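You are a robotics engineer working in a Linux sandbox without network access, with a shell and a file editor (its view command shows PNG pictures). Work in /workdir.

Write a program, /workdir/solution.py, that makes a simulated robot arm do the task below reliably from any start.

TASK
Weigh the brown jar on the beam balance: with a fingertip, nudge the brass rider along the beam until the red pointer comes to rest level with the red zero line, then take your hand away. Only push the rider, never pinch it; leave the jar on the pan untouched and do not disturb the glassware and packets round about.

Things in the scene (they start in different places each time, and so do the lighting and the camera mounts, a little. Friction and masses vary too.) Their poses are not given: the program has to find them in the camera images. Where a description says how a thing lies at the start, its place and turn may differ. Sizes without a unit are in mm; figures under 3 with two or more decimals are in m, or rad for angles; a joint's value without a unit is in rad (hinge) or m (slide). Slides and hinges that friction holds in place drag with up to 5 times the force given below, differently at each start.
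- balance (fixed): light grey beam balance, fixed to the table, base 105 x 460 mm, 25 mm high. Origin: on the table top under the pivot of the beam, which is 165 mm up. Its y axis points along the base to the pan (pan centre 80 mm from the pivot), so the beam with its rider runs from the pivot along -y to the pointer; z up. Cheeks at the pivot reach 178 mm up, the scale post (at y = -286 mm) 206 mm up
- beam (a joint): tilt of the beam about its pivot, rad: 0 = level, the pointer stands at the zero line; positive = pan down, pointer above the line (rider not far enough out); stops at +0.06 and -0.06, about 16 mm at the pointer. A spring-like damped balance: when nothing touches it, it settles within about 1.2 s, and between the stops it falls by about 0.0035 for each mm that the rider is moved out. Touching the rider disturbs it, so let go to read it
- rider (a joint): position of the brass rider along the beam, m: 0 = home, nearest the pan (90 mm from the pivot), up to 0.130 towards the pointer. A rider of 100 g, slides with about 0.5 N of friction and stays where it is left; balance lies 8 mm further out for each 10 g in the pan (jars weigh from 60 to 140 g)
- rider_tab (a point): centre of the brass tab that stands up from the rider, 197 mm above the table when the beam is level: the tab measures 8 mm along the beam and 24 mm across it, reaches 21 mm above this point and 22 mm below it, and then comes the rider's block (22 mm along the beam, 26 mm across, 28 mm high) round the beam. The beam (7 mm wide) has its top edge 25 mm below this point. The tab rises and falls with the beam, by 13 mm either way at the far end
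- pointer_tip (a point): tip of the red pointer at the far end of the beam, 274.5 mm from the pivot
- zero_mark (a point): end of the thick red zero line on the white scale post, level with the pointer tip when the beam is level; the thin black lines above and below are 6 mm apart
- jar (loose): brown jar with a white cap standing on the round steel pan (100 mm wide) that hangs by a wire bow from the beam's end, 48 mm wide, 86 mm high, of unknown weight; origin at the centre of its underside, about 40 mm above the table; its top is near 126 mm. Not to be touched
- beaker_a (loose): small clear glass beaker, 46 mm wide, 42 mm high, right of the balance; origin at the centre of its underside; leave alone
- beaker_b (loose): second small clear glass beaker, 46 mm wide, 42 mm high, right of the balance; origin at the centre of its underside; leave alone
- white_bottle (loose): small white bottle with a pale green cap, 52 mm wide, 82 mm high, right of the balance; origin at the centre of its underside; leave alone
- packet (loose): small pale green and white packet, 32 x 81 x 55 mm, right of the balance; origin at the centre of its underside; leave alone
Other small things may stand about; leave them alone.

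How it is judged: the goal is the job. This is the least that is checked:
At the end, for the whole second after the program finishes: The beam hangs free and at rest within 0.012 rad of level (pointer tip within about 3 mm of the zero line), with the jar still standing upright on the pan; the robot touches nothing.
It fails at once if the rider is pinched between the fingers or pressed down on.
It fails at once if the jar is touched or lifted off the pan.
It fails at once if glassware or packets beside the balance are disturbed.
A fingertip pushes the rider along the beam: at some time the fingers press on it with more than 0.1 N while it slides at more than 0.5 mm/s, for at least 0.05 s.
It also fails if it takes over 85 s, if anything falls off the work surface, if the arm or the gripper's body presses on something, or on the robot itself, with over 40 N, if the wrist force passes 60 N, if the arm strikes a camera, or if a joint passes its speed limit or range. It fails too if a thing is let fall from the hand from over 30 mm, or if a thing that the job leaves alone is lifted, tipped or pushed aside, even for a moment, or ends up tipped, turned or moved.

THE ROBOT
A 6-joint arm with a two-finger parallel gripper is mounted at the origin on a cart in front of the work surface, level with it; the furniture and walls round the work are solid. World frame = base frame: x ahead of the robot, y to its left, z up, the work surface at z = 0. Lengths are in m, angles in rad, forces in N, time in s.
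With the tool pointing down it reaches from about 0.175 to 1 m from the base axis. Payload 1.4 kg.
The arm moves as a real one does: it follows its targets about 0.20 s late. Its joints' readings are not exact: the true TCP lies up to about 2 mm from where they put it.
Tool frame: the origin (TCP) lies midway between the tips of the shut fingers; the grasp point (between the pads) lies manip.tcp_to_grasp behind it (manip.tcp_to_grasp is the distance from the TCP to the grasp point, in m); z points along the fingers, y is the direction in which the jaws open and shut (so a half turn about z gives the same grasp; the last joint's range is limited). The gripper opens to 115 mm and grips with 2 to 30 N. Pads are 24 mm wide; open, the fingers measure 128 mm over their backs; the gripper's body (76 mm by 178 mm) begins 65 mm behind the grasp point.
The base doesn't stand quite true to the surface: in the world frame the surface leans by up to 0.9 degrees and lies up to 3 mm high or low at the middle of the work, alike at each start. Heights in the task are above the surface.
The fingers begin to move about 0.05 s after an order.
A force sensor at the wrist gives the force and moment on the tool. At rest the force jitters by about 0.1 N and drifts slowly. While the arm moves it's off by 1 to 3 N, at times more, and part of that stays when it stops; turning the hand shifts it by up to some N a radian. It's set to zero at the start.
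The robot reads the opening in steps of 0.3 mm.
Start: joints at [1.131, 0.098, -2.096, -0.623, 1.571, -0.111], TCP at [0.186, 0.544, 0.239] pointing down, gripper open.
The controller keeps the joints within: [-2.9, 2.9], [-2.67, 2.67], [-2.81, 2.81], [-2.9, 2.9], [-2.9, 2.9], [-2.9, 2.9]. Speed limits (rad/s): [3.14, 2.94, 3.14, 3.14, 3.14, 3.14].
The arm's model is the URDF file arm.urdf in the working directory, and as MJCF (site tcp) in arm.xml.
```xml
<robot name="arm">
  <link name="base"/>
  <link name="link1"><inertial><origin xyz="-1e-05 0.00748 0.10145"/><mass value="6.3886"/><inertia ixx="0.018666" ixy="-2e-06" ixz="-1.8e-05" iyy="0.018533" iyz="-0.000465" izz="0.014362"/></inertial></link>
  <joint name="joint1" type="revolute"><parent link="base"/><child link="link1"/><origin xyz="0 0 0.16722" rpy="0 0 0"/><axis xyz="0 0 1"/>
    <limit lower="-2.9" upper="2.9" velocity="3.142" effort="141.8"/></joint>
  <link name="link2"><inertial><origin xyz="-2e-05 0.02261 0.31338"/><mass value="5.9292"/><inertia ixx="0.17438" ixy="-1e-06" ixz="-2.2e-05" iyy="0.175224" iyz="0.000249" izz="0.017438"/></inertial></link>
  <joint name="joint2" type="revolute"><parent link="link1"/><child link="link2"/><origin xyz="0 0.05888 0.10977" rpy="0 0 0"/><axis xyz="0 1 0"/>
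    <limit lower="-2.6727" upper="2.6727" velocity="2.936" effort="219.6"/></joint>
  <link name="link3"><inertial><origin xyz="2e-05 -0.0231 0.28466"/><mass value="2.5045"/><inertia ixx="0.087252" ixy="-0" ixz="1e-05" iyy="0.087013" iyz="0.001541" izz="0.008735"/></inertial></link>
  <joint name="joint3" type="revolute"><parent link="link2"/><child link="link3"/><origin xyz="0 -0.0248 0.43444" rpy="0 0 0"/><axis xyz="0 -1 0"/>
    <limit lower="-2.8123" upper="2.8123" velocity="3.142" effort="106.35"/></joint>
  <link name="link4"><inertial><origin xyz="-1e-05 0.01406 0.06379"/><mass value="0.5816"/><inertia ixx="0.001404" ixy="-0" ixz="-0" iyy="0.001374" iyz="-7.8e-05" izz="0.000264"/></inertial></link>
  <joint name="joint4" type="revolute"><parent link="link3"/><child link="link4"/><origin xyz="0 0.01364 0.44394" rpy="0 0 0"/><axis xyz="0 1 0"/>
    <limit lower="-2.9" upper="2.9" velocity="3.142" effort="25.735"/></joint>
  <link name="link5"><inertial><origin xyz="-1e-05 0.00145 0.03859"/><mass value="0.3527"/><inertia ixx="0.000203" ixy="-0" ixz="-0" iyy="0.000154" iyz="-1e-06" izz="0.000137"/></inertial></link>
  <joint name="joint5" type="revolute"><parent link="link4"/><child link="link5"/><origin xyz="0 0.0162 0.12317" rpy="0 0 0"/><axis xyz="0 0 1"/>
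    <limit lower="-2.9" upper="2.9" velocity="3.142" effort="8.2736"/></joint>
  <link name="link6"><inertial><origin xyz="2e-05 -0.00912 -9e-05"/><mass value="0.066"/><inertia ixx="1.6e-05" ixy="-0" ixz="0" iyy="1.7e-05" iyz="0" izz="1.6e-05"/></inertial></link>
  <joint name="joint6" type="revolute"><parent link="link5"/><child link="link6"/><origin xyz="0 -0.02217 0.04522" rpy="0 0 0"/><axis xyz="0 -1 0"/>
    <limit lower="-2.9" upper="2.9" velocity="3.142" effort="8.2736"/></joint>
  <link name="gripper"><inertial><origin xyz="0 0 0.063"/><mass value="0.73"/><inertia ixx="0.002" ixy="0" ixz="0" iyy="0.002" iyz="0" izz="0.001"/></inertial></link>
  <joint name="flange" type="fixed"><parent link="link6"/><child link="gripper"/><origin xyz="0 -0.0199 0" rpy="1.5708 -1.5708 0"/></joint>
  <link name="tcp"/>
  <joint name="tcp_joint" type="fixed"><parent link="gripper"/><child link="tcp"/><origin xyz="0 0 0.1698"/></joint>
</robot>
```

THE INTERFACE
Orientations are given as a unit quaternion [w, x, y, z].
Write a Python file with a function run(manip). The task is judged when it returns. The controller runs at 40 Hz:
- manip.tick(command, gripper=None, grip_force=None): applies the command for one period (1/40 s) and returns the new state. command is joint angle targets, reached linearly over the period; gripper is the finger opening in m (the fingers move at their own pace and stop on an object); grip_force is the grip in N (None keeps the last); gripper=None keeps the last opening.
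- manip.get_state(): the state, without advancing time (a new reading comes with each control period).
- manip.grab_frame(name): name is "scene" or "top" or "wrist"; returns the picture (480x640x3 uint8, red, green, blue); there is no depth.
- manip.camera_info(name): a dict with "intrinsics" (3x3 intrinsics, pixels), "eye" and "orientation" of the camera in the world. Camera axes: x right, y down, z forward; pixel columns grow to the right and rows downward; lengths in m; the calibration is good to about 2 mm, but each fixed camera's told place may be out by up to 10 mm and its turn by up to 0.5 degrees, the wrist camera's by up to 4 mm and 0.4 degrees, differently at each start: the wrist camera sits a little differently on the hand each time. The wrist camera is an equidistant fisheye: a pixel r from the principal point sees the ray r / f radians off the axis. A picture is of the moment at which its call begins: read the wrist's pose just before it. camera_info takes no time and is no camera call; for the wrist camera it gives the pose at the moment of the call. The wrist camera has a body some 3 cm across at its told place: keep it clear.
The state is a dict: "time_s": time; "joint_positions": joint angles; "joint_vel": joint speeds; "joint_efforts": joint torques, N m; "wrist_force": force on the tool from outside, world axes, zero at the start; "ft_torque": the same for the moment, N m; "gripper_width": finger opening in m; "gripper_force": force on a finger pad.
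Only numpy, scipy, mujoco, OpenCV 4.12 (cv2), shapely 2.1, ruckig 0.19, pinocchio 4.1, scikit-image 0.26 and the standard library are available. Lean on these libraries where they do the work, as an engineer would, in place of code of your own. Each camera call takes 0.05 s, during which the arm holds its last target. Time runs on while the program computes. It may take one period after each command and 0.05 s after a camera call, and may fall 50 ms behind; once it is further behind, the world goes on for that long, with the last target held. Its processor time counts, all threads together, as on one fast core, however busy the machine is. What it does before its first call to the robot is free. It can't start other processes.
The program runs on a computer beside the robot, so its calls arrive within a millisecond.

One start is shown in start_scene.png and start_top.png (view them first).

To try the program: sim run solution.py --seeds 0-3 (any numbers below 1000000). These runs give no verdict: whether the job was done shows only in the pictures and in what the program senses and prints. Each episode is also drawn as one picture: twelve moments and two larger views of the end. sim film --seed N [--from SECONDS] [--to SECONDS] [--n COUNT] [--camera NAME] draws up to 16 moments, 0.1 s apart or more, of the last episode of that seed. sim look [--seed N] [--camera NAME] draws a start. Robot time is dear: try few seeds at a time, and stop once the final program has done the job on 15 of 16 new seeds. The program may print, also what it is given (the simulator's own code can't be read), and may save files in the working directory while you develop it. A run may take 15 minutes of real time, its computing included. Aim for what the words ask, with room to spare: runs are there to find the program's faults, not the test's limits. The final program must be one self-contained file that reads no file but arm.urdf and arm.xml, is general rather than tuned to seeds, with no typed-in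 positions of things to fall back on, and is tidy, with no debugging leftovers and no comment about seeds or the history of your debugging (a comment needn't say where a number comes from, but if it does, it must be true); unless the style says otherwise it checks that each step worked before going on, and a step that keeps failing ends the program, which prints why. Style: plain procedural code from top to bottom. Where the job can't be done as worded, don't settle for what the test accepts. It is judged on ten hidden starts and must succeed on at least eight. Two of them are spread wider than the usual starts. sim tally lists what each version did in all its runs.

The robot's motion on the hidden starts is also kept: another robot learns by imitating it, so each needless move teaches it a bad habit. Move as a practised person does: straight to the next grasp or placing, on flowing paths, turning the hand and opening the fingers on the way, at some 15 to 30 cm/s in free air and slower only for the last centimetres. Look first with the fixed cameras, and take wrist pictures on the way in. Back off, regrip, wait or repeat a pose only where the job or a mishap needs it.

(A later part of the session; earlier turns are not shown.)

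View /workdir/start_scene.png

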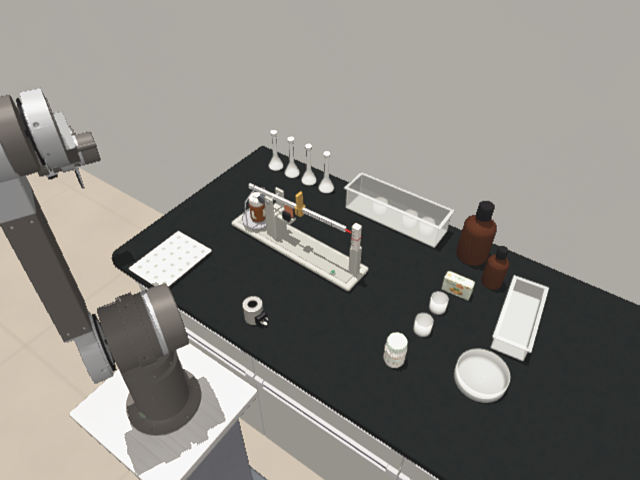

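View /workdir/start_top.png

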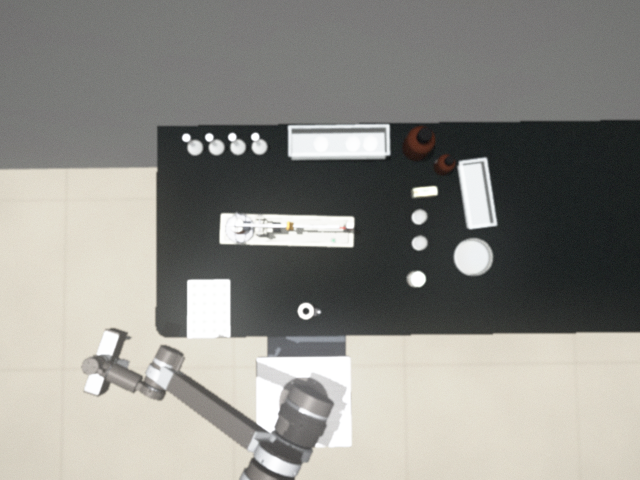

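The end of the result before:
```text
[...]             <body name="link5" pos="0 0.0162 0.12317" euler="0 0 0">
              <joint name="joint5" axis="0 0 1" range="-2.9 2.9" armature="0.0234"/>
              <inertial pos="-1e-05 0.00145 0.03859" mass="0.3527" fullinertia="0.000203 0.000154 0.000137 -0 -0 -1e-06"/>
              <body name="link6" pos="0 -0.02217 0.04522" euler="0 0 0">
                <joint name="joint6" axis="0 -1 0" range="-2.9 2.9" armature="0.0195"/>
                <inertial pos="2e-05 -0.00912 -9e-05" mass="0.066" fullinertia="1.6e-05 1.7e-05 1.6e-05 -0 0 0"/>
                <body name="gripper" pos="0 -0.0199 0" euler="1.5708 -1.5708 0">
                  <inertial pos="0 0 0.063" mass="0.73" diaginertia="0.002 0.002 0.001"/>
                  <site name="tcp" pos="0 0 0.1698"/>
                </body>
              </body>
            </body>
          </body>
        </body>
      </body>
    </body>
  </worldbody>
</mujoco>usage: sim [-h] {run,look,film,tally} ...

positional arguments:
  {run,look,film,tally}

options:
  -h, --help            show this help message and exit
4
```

```bash
cd /workdir; sim run --help; sim look --help; sim film --help; ls pics; sim look --seed 1 --camera wrist; python -c "
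import cv2
a=cv2.imread('start_scene.png')[160:300,210:390];b=cv2.imread('start_top.png')[190:270,200:380]
import numpy as np
cv2.imwrite('z.png',np.vstack([cv2.resize(x,None,fx=6,fy=6,interpolation=cv2.INTER_CUBIC) for x in (a,b)]))"
```

View /workdir/z.png

```text
usage: sim run [-h] [--seeds SEEDS] [--film] program

positional arguments:
  program

options:
  -h, --help     show this help message and exit
  --seeds SEEDS
  --film
usage: sim look [-h] [--seed SEED] [--camera CAMERA]

options:
  -h, --help       show this help message and exit
  --seed SEED
  --camera CAMERA
usage: sim film [-h] [--seed SEED] [--from START] [--to STOP] [--n N]
                [--camera CAMERA]

options:
  -h, --help       show this help message and exit
  --seed SEED
  --from START
  --to STOP
  --n N
  --camera CAMERA
picture: /workdir/pics/look_1.png
```

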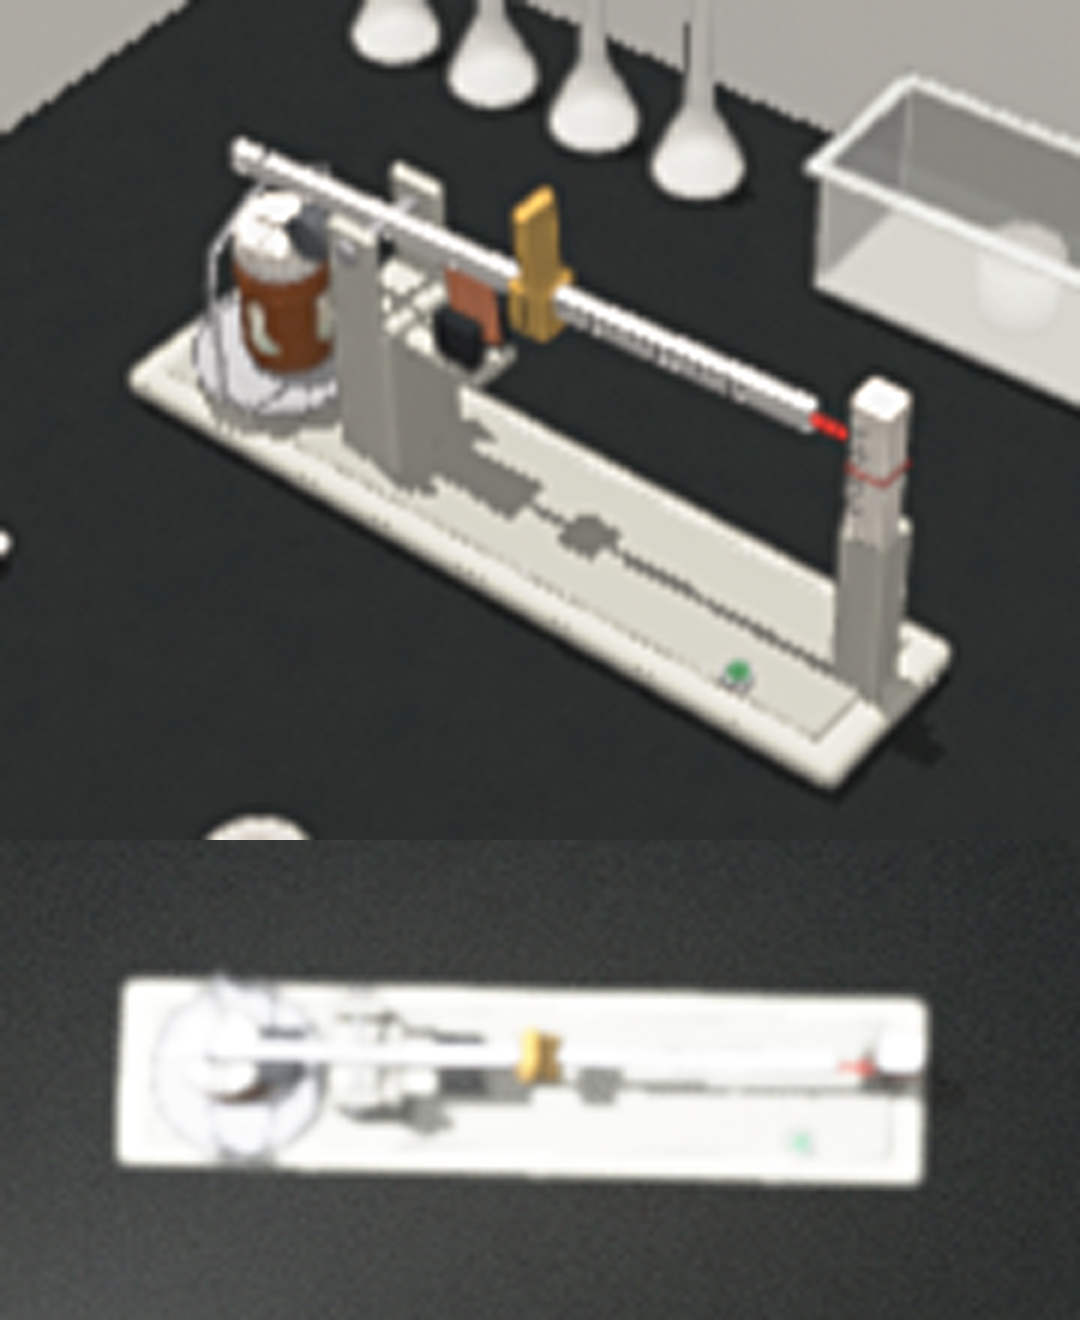

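View /workdir/pics/look_1.png

```bash
cd /workdir; mkdir -p d; cat > probe0.py <<'E'
import numpy as np, cv2, pickle, time
def run(manip):
    out={}
    for n in ("scene","top","wrist"):
        out[n]=(manip.camera_info(n),manip.grab_frame(n))
    out['state']=manip.get_state()
    print({k:v[0] for k,v in out.items() if k!='state'}, out['state'], manip.tcp_to_grasp)
    pickle.dump(out,open('d/s_%d.pkl'%(time.time()*1000),'wb'))
E
sim run probe0.py --seeds 0-7; ls d; sim tally
```

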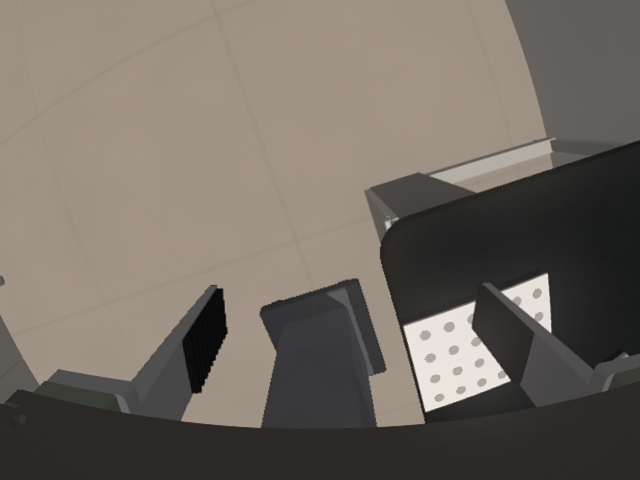

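```text
seed 0: ran (1.45 s)
  peaks (forces smoothed over 0.04 s; joint_speed as a share of its limit): {'wrist_N': 0.02, 'joint_speed': 0.0}
  printed:
    {'scene': {'intrinsics': array([[500.27242169,   0.        , 319.37974387],
           [  0.        , 500.27242169, 239.15661676],
           [  0.        ,   0.        ,   1.        ]]), 'eye': array([-0.28940196, -0.62428381,  1.06532407]), 'orientation': array([-0.35305333,  0.80926848, -0.43402502,  0.17905351])}, 'top': {'intrinsics': array([[604.16829049,   0.        , 315.6165681 ],
           [  0.        , 604.16829049, 238.28337412],
           [  0.        ,   0.        ,   1.        ]]), 'eye': array([ 0.39958611, -0.02178244,  2.06339323]), 'orientation': array([ 0.0244883 , -0.70661256,  0.70661692, -0.02813454])}, 'wrist': {'intrinsics': array([[371.64829954,   0.        , 318.21951518],
           [  0.        , 371.64829954, 241.69952396],
           [  0.        ,   0.        ,   1.        ]]), 'eye': array([0.19114853, 0.61730634, 0.38853147]), 'orientation': array([ 0.13024072,  0.97780227, -0.16263554, -0.02213046])}} {'time_s': 0.15, 'joint_positions': array([ 1.1305878 ,  0.09792168, -2.0957161 , -0.62243481,  1.57079874,
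           -0.1113967 ]), 'joint_vel': array([-2.49137726e-06, -4.66179471e-05,  2.78226319e-04, -5.85023487e-04,
           -4.99875699e-04,  7.03543314e-04]), 'joint_efforts': array([ 3.10523609e-01, -2.11123335e+01,  1.52431563e+01, -2.28640973e+00,
            1.72692654e-02, -2.20011249e-02]), 'wrist_force': array([ 0.00859466,  0.04158928, -0.02102747]), 'ft_torque': array([ 0.00202313, -0.0047165 ,  0.00164961]), 'gripper_force': 0.0, 'gripper_width': 0.115236} 0.0115
seed 1: ran (1.45 s)
  peaks (forces smoothed over 0.04 s; joint_speed as a share of its limit): {'wrist_N': 0.02, 'joint_speed': 0.0}
  printed:
    {'scene': {'intrinsics': array([[500.27242169,   0.        , 319.37974387],
           [  0.        , 500.27242169, 239.15661676],
           [  0.        ,   0.        ,   1.        ]]), 'eye': array([-0.27148563, -0.60473538,  1.06431988]), 'orientation': array([-0.35388485,  0.81332008, -0.42190716,  0.18780389])}, 'top': {'intrinsics': array([[604.16829049,   0.        , 315.6165681 ],
           [  0.        , 604.16829049, 238.28337412],
           [  0.        ,   0.        ,   1.        ]]), 'eye': array([ 0.39451985, -0.0309971 ,  2.05570447]), 'orientation': array([ 0.01887897, -0.70003479,  0.71351723, -0.02209161])}, 'wrist': {'intrinsics': array([[371.64829954,   0.        , 318.21951518],
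           [  0.        , 371.64829954, 241.69952396],
           [  0.        ,   0.        ,   1.        ]]), 'eye': array([0.19114976, 0.6173058 , 0.38853309]), 'orientation': array([ 0.13024072,  0.97780227, -0.16263554, -0.02213046])}} {'time_s': 0.15, 'joint_positions': array([ 1.13059645,  0.09791817, -2.09572354, -0.62239555,  1.57079458,
           -0.11139744]), 'joint_vel': array([-1.83787826e-04,  5.85104959e-04, -2.97417589e-04, -7.36771182e-04,
           -5.57151608e-04, -1.42411252e-05]), 'joint_efforts': array([ 2.40973764e-01, -2.11395560e+01,  1.52505699e+01, -2.34026572e+00,
            1.85664817e-02, -9.88886726e-04]), 'wrist_force': array([0.02069603, 0.01391266, 0.00769099]), 'ft_torque': array([ 0.00567965, -0.00142248,  0.00436493]), 'gripper_force': 0.0, 'gripper_width': 0.115236} 0.0115
seed 2: ran (1.45 s)
  peaks (forces smoothed over 0.04 s; joint_speed as a share of its limit): {'wrist_N': 0.02, 'joint_speed': 0.0}
  printed:
    {'scene': {'intrinsics': array([[500.27242169,   0.        , 319.37974387],
           [  0.        , 500.27242169, 239.15661676],
           [  0.        ,   0.        ,   1.        ]]), 'eye': array([-0.29541112, -0.62134058,  1.06985588]), 'orientation': array([-0.35002344,  0.81576515, -0.42080239,  0.18691218])}, 'top': {'intrinsics': array([[604.16829049,   0.        , 315.6165681 ],
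           [  0.        , 604.16829049, 238.28337412],
           [  0.        ,   0.        ,   1.        ]]), 'eye': array([ 0.38384458, -0.04028711,  2.0889415 ]), 'orientation': array([ 0.02683088, -0.6959035 ,  0.71714083, -0.02659801])}, 'wrist': {'intrinsics': array([[371.64829954,   0.        , 318.21951518],
           [  0.        , 371.64829954, 241.69952396],
           [  0.        ,   0.        ,   1.        ]]), 'eye': array([0.19114732, 0.61730563, 0.38853315]), 'orientation': array([ 0.13024072,  0.97780227, -0.16263554, -0.02213046])}} {'time_s': 0.15, 'joint_positions': array([ 1.13061261,  0.09792655, -2.09570355, -0.62243499,  1.57077259,
           -0.11142837]), 'joint_vel': array([-0.00039645,  0.00020797,  0.00039135, -0.00106639,  0.00017927,
            0.00032007]), 'joint_efforts': array([ 2.48703941e-01, -2.10873315e+01,  1.52875507e+01, -2.28938730e+00,
           -2.07264561e-02, -2.12770630e-02]), 'wrist_force': array([-0.03380135, -0.00570416, -0.00726856]), 'ft_torque': array([0.00198649, 0.00636619, 0.00012461]), 'gripper_force': 0.0, 'gripper_width': 0.115236} 0.0115
seed 3: ran (1.45 s)
  peaks (forces smoothed over 0.04 s; joint_speed as a share of its limit): {'wrist_N': 0.02, 'joint_speed': 0.0}
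  printed:
    {'scene': {'intrinsics': array([[500.27242169,   0.        , 319.37974387],
           [  0.        , 500.27242169, 239.15661676],
           [  0.        ,   0.        ,   1.        ]]), 'eye': array([-0.28461931, -0.6087407 ,  1.07450121]), 'orientation': array([-0.34944179,  0.82438877, -0.40230527,  0.19085088])}, 'top': {'intrinsics': array([[604.16829049,   0.        , 315.6165681 ],
           [  0.        , 604.16829049, 238.28337412],
           [  0.        ,   0.        ,   1.        ]]), 'eye': array([ 0.39870886, -0.04049002,  2.08321749]), 'orientation': array([ 0.02025461, -0.70241833,  0.71106112, -0.02429641])}, 'wrist': {'intrinsics': array([[371.64829954,   0.        , 318.21951518],
           [  0.        , 371.64829954, 241.69952396],
           [  0.        ,   0.        ,   1.        ]]), 'eye': array([0.1911478 , 0.61730582, 0.38853271]), 'orientation': array([ 0.13024072,  0.97780227, -0.16263554, -0.02213046])}} {'time_s': 0.15, 'joint_positions': array([ 1.1305827 ,  0.09793339, -2.09570835, -0.62241939,  1.57081531,
           -0.11139797]), 'joint_vel': array([-1.44687400e-04, -3.09585259e-04,  2.77263904e-04, -5.91993961e-04,
           -6.34246507e-05,  4.84030045e-04]), 'joint_efforts': array([  0.27115321, -21.0969464 ,  15.21228952,  -2.24203961,
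             0.03561735,   0.03624242]), 'wrist_force': array([-0.01834219, -0.01333312, -0.03489521]), 'ft_torque': array([ 0.00316493,  0.00406043, -0.00298844]), 'gripper_force': 0.0, 'gripper_width': 0.115236} 0.0115
seed 4: ran (1.45 s)
  peaks (forces smoothed over 0.04 s; joint_speed as a share of its limit): {'wrist_N': 0.02, 'joint_speed': 0.0}
  printed:
    {'scene': {'intrinsics': array([[500.27242169,   0.        , 319.37974387],
           [  0.        , 500.27242169, 239.15661676],
           [  0.        ,   0.        ,   1.        ]]), 'eye': array([-0.27876184, -0.5990774 ,  1.08943209]), 'orientation': array([-0.34062624,  0.81818293, -0.42456374,  0.18519201])}, 'top': {'intrinsics': array([[604.16829049,   0.        , 315.6165681 ],
           [  0.        , 604.16829049, 238.28337412],
           [  0.        ,   0.        ,   1.        ]]), 'eye': array([ 0.39760006, -0.03339382,  2.05060603]), 'orientation': array([ 0.0237018 , -0.69398945,  0.71898259, -0.02968003])}, 'wrist': {'intrinsics': array([[371.64829954,   0.        , 318.21951518],
           [  0.        , 371.64829954, 241.69952396],
           [  0.        ,   0.        ,   1.        ]]), 'eye': array([0.19115128, 0.61730579, 0.38853337]), 'orientation': array([ 0.13024072,  0.97780227, -0.16263554, -0.02213046])}} {'time_s': 0.15, 'joint_positions': array([ 1.13060316,  0.09792735, -2.09573057, -0.6224209 ,  1.57080041,
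           -0.11141295]), 'joint_vel': array([ 0.00014687, -0.00030461, -0.00033125, -0.000641  , -0.00036427,
            0.00031777]), 'joint_efforts': array([  0.26168228, -21.16721911,  15.25563134,  -2.30695658,
             0.05280127,  -0.04150453]), 'wrist_force': array([ 0.07478508, -0.01843752,  0.06301367]), 'ft_torque': array([-3.24918063e-03, -2.01923433e-03, -1.87517266e-05]), 'gripper_force': 0.0, 'gripper_width': 0.115236} 0.0115
seed 5: ran (1.45 s)
  peaks (forces smoothed over 0.04 s; joint_speed as a share of its limit): {'wrist_N': 0.02, 'joint_speed': 0.0}
  printed:
    {'scene': {'intrinsics': array([[500.27242169,   0.        , 319.37974387],
           [  0.        , 500.27242169, 239.15661676],
           [  0.        ,   0.        ,   1.        ]]), 'eye': array([-0.28058491, -0.5940973 ,  1.0649133 ]), 'orientation': array([-0.35720988,  0.80755624, -0.42870458,  0.19096178])}, 'top': {'intrinsics': array([[604.16829049,   0.        , 315.6165681 ],
           [  0.        , 604.16829049, 238.28337412],
           [  0.        ,   0.        ,   1.        ]]), 'eye': array([ 0.37285302, -0.03379662,  2.08145712]), 'orientation': array([ 0.02636532, -0.69856794,  0.71439101, -0.03087389])}, 'wrist': {'intrinsics': array([[371.64829954,   0.        , 318.21951518],
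           [  0.        , 371.64829954, 241.69952396],
           [  0.        ,   0.        ,   1.        ]]), 'eye': array([0.19114633, 0.6173059 , 0.38853225]), 'orientation': array([ 0.13024072,  0.97780227, -0.16263554, -0.02213046])}} {'time_s': 0.15, 'joint_positions': array([ 1.13059697,  0.0979167 , -2.09571086, -0.62241382,  1.57078722,
           -0.1114014 ]), 'joint_vel': array([ 0.00011801,  0.00029075,  0.00041175, -0.00023375, -0.0006586 ,
            0.0002853 ]), 'joint_efforts': array([ 2.64996911e-01, -2.11501993e+01,  1.52210334e+01, -2.26348738e+00,
            1.21589646e-02, -4.15749512e-02]), 'wrist_force': array([-0.04277404, -0.07284649,  0.03900835]), 'ft_torque': array([-0.00041237, -0.00209736,  0.00348317]), 'gripper_force': 0.0, 'gripper_width': 0.115236} 0.0115
seed 6: ran (1.45 s)
  peaks (forces smoothed over 0.04 s; joint_speed as a share of its limit): {'wrist_N': 0.02, 'joint_speed': 0.0}
  printed:
    {'scene': {'intrinsics': array([[500.27242169,   0.        , 319.37974387],
           [  0.        , 500.27242169, 239.15661676],
           [  0.        ,   0.        ,   1.        ]]), 'eye': array([-0.27107277, -0.59293239,  1.09021837]), 'orientation': array([-0.35064387,  0.81135522, -0.42996909,  0.18406023])}, 'top': {'intrinsics': array([[604.16829049,   0.        , 315.6165681 ],
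           [  0.        , 604.16829049, 238.28337412],
           [  0.        ,   0.        ,   1.        ]]), 'eye': array([ 0.37881199, -0.05150476,  2.0853766 ]), 'orientation': array([-0.02420411,  0.7156211 , -0.69751954,  0.02769644])}, 'wrist': {'intrinsics': array([[371.64829954,   0.        , 318.21951518],
           [  0.        , 371.64829954, 241.69952396],
           [  0.        ,   0.        ,   1.        ]]), 'eye': array([0.19114932, 0.61730573, 0.3885332 ]), 'orientation': array([ 0.13024072,  0.97780227, -0.16263554, -0.02213046])}} {'time_s': 0.15, 'joint_positions': array([ 1.13058205,  0.09790736, -2.09569128, -0.6224218 ,  1.57082358,
           -0.11140262]), 'joint_vel': array([ 9.73084520e-06,  7.37000036e-04, -4.05243443e-04, -6.79322794e-04,
           -2.14019735e-04,  2.60263294e-04]), 'joint_efforts': array([ 2.45656146e-01, -2.10089311e+01,  1.52727194e+01, -2.30705819e+00,
            5.76933684e-03,  4.30917314e-02]), 'wrist_force': array([ 0.04017661, -0.00754842, -0.03065233]), 'ft_torque': array([-0.00140667, -0.00258764, -0.00170896]), 'gripper_force': 0.0, 'gripper_width': 0.115236} 0.0115
seed 7: ran (1.45 s)
  peaks (forces smoothed over 0.04 s; joint_speed as a share of its limit): {'wrist_N': 0.02, 'joint_speed': 0.0}
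  printed:
    {'scene': {'intrinsics': array([[500.27242169,   0.        , 319.37974387],
           [  0.        , 500.27242169, 239.15661676],
           [  0.        ,   0.        ,   1.        ]]), 'eye': array([-0.30432524, -0.61433805,  1.0595135 ]), 'orientation': array([-0.35932434,  0.80268556, -0.43509026,  0.1930761 ])}, 'top': {'intrinsics': array([[604.16829049,   0.        , 315.6165681 ],
           [  0.        , 604.16829049, 238.28337412],
           [  0.        ,   0.        ,   1.        ]]), 'eye': array([ 0.39486495, -0.02419547,  2.05343565]), 'orientation': array([ 0.01616261, -0.70186355,  0.71141928, -0.03176371])}, 'wrist': {'intrinsics': array([[371.64829954,   0.        , 318.21951518],
           [  0.        , 371.64829954, 241.69952396],
           [  0.        ,   0.        ,   1.        ]]), 'eye': array([0.19115218, 0.61730489, 0.38853585]), 'orientation': array([ 0.13024072,  0.97780227, -0.16263554, -0.02213046])}} {'time_s': 0.15, 'joint_positions': array([ 1.13058176,  0.09789813, -2.09573125, -0.62240527,  1.57080638,
           -0.11140916]), 'joint_vel': array([ 0.0002385 , -0.00047445,  0.00038357, -0.00059425, -0.00046843,
            0.00020889]), 'joint_efforts': array([  0.26879929, -21.12642158,  15.22530445,  -2.33201443,
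             0.02270007,  -0.03437667]), 'wrist_force': array([-0.01654595,  0.00298349, -0.07122448]), 'ft_torque': array([0.00383492, 0.0032015 , 0.0055465 ]), 'gripper_force': 0.0, 'gripper_width': 0.115236} 0.0115
8 run
s_1799221425548.pkl
s_1799221426136.pkl
s_1799221426206.pkl
s_1799221426277.pkl
s_1799221430152.pkl
s_1799221430597.pkl
s_1799221430800.pkl
s_1799221431013.pkl
version 1, probe0.py: 8 runs, on seeds 0-7; peak wrist force 0 N, highest fall 0 mm, largest shift of a thing to be left alone 0 mm
The program as it stands hasn't run.
```

```bash
cd /workdir; cat > t.py <<'E'
import pickle,glob,cv2,numpy as np,mujoco
from scipy.spatial.transform import Rotation as R
np.set_printoptions(precision=4,suppress=True)
D=[pickle.load(open(f,'rb')) for f in sorted(glob.glob('d/s_*'))]
rows=[np.hstack([d['scene'][1][110:350,170:490],d['top'][1][110:350,150:470]]) for d in D]
im=np.vstack([np.hstack(rows[i:i+2]) for i in range(0,8,2)])
cv2.imwrite('z.png',cv2.resize(im[...,::-1],None,fx=1.5,fy=1.5))
m=mujoco.MjModel.from_xml_path('arm.xml');dd=mujoco.MjData(m)
d=D[0];dd.qpos[:]=d['state']['joint_positions'];mujoco.mj_kinematics(m,dd)
p=dd.site_xpos[0];Rt=dd.site_xmat[0].reshape(3,3);print(p,Rt)
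c=d['wrist'][0];Rc=R.from_quat(c['orientation'],scalar_first=True).as_matrix()
print(Rt.T@(c['eye']-p),Rt.T@Rc)
E
python t.py
```

View /workdir/z.png

```text
[0.1856 0.5441 0.2384] [[ 0.3229  0.9464 -0.0002]
 [ 0.9464 -0.3229 -0.0004]
 [-0.0004 -0.0001 -1.    ]]
[ 0.071  -0.0184 -0.1501] [[-0.001  -0.9652 -0.2615]
 [ 1.     -0.0007 -0.0011]
 [ 0.0009 -0.2615  0.9652]]
```

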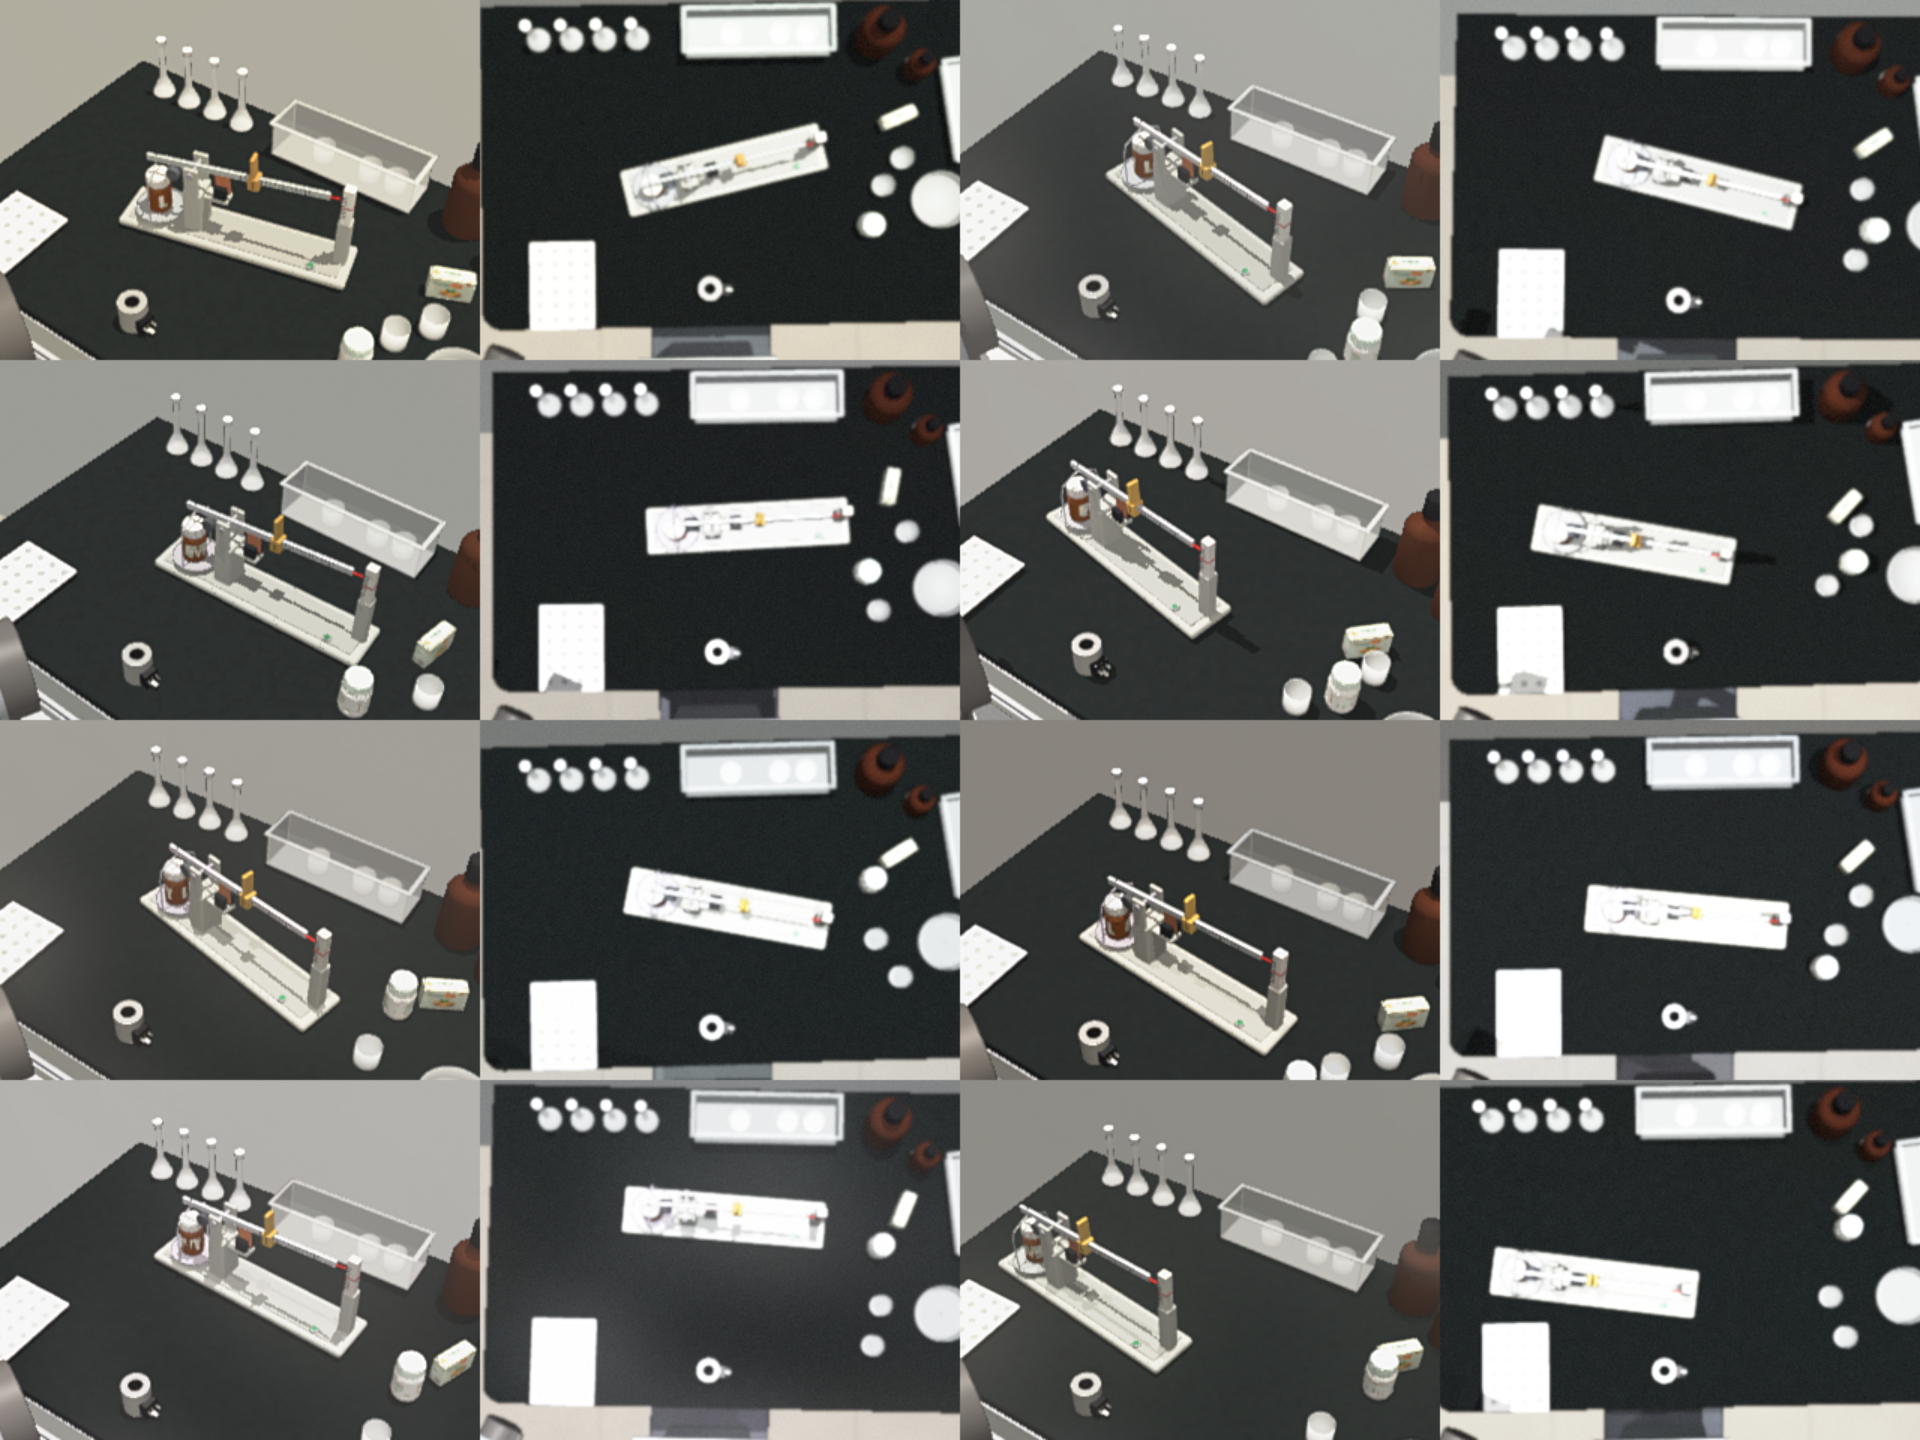

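```bash
cd /workdir; cat > lib.py <<'E'
import numpy as np, cv2, mujoco, pickle, time
from scipy.spatial.transform import Rotation as Rot, Slerp
M=mujoco.MjModel.from_xml_path('arm.xml');D=mujoco.MjData(M)
def fk(q):
    D.qpos[:]=q;mujoco.mj_kinematics(M,D);return D.site_xpos[0].copy(),D.site_xmat[0].reshape(3,3).copy()
def ik(p,R,q):
    q=np.array(q);J=np.zeros((6,6))
    for _ in range(30):
        a,B=fk(q);e=np.r_[p-a,Rot.from_matrix(R@B.T).as_rotvec()]
        if np.abs(e).max()<1e-6:break
        mujoco.mj_comPos(M,D);mujoco.mj_jacSite(M,D,J[:3],J[3:],0)
        q+=np.clip(np.linalg.solve(J.T@J+1e-6*np.eye(6),J.T@e),-.3,.3)
    return q
def cam(c): return np.array(c['intrinsics']),np.array(c['eye']),Rot.from_quat(c['orientation'],scalar_first=True).as_matrix()
def plane(c,uv,z):
    K,e,R=cam(c);uv=np.atleast_2d(uv);r=np.c_[(uv-K[:2,2])/K[0,0],np.ones(len(uv))]@R.T
    return e+r*((z-e[2])/r[:,2])[:,None]
def base(c,im):
    g=(im.min(2)>100).astype(np.uint8)
    for k in cv2.findContours(g,cv2.RETR_LIST,cv2.CHAIN_APPROX_NONE)[0]:
        if len(k)<100: continue
        P=plane(c,k[:,0].astype(float),.025)[:,:2]
        ce,(w,h),a=cv2.minAreaRect(P.astype(np.float32));a=np.radians(a)
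        if w<h:w,h,a=h,w,a+np.pi/2
        if abs(w-.46)<.03 and abs(h-.105)<.02:
            d=np.array([np.cos(a),np.sin(a)]);d*=np.sign(d[1]);return np.array(ce),d,w,h
E
cat lib.py > probe1.py; cat >> probe1.py <<'E'
def run(manip):
    ce,d,w,h=base(manip.camera_info('top'),manip.grab_frame('top'))
    print(ce,d,w,h)
    B=np.array([[d[1],d[0],0],[-d[0],d[1],0],[0,0,1]]);o=np.r_[ce+d*.08,0]
    q=manip.get_state()['joint_positions'];out=[]
    def go(pl,lean,roll,T):
        nonlocal q
        R=B@Rot.from_euler('yx',[roll,-lean],degrees=True).as_matrix()@np.diag([1,-1,-1]);p=o+B@pl
        p0,R0=fk(q);s=Slerp([0,1],Rot.from_matrix([R0,R]))
        for t in np.linspace(0,1,int(T*40)):
            u=min(1,t**3*(10-15*t+6*t*t));q=ik(p0+u*(p-p0),s(u).as_matrix(),q);manip.tick(q,0.0)
        for _ in range(20):st=manip.tick(q)
        out.append((manip.camera_info('wrist'),manip.grab_frame('wrist'),st));print(q.round(2))
    go([0,.3,.33],0,0,1.5)
    go([0,-.07,.31],0,0,2)
    go([0,-.07,.27],20,20,1.5)
    go([0,-.15,.255],20,20,1)
    go([0,-.15,.255],20,40,1)
    go([0,-.15,.255],20,0,1.5)
    go([0,-.15,.255],20,-40,1.5)
    go([0,-.2,.23],20,25,2)
    pickle.dump((o,B,out),open('d/p1.pkl','wb'))
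E
sim run probe1.py --seeds 2; python -c "
import pickle,cv2,numpy as np
o,B,out=pickle.load(open('d/p1.pkl','rb'));I=[x[1] for x in out];I.append(I[0]*0)
cv2.imwrite('z.png',np.vstack([np.hstack(I[i:i+3]) for i in (0,3,6)])[...,::-1])"
```

View /workdir/z.png

```text
seed 2: ran (17.75 s)
  peaks (forces smoothed over 0.04 s; joint_speed as a share of its limit): {'wrist_N': 0.93, 'joint_speed': 0.52}
  printed:
    [0.56365234 0.08417228] [0.20419422 0.9789304 ] 0.4650106132030487 0.11030300706624985
    [ 0.54  0.45 -1.4  -0.29  1.57  0.74]
    [ 0.05  0.   -2.01 -0.44  1.57  0.26]
    [ 0.12  0.24 -1.73  0.06  1.38  0.44]
    [ 0.01  0.19 -1.83 -0.02  1.33  0.33]
    [-0.03  0.37 -1.57  0.39  1.42  0.36]
    [ 0.04  0.06 -2.08 -0.49  1.23  0.26]
    [ 0.08  0.22 -2.44 -1.74  1.12  0.  ]
    [-0.08  0.23 -1.84  0.    1.31  0.27]
seed 2 drawn, picture: /workdir/pics/film_9_2.png
1 run
```

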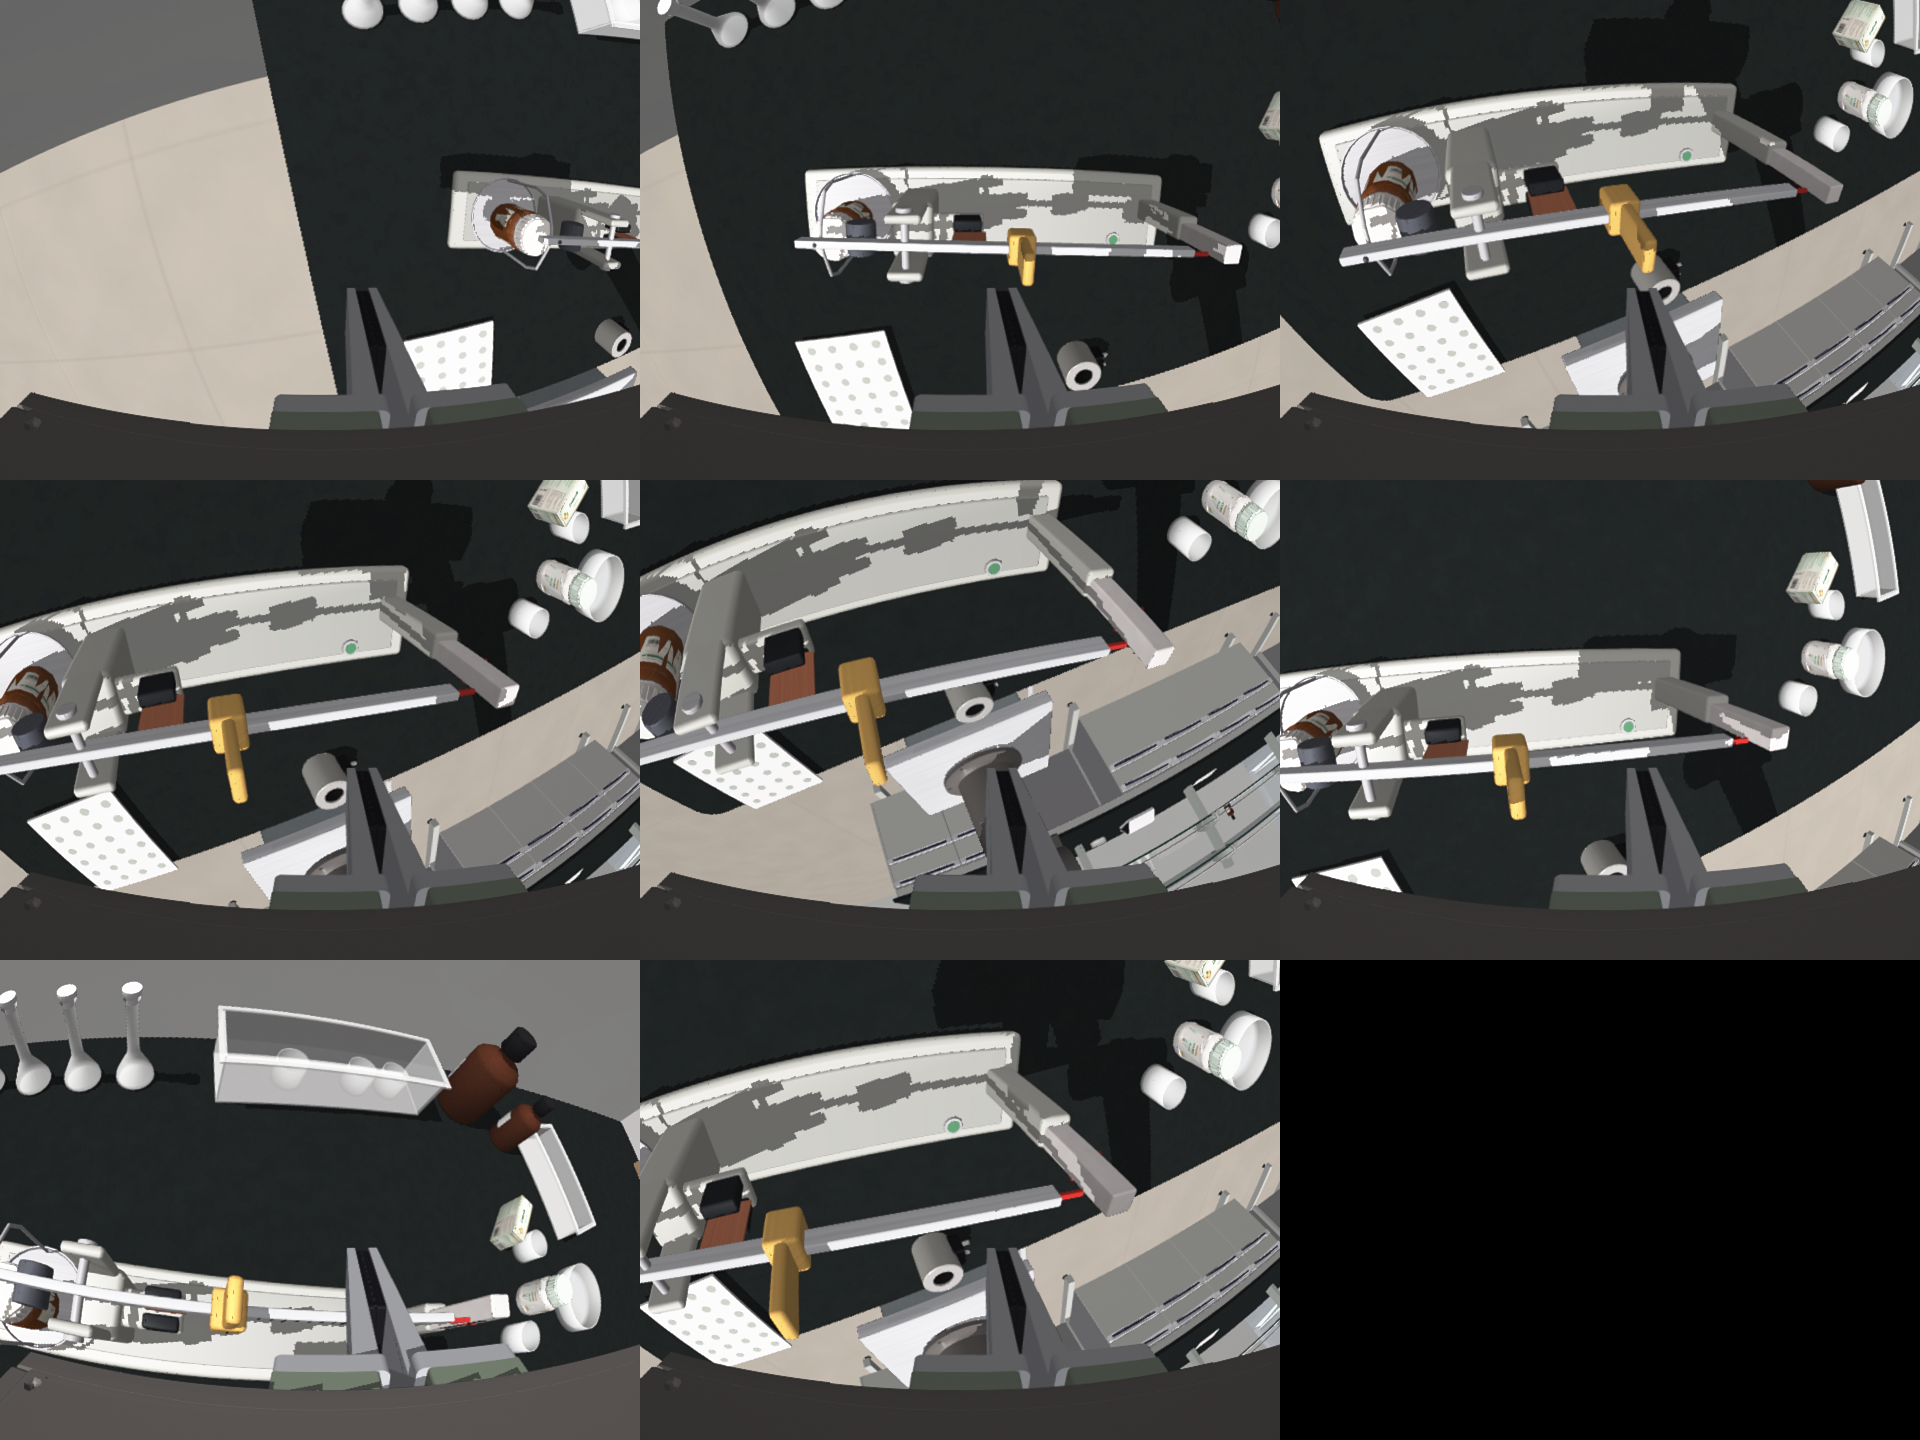

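```bash
cd /workdir; python -c "
import pickle,cv2,numpy as np
o,B,out=pickle.load(open('d/p1.pkl','rb'));I=[x[1] for x in out]
C=[(1,560,230),(2,510,170),(3,460,180),(4,480,130),(5,450,240),(6,470,340),(7,440,180),(7,350,250)]
T=[cv2.resize(I[i][y-60:y+60,x-60:x+60],None,fx=4,fy=4,interpolation=0) for i,x,y in C]
cv2.imwrite('z.png',np.vstack([np.hstack(T[:4]),np.hstack(T[4:])])[...,::-1])"
```

View /workdir/z.png

View /workdir/pics/film_9_2.png

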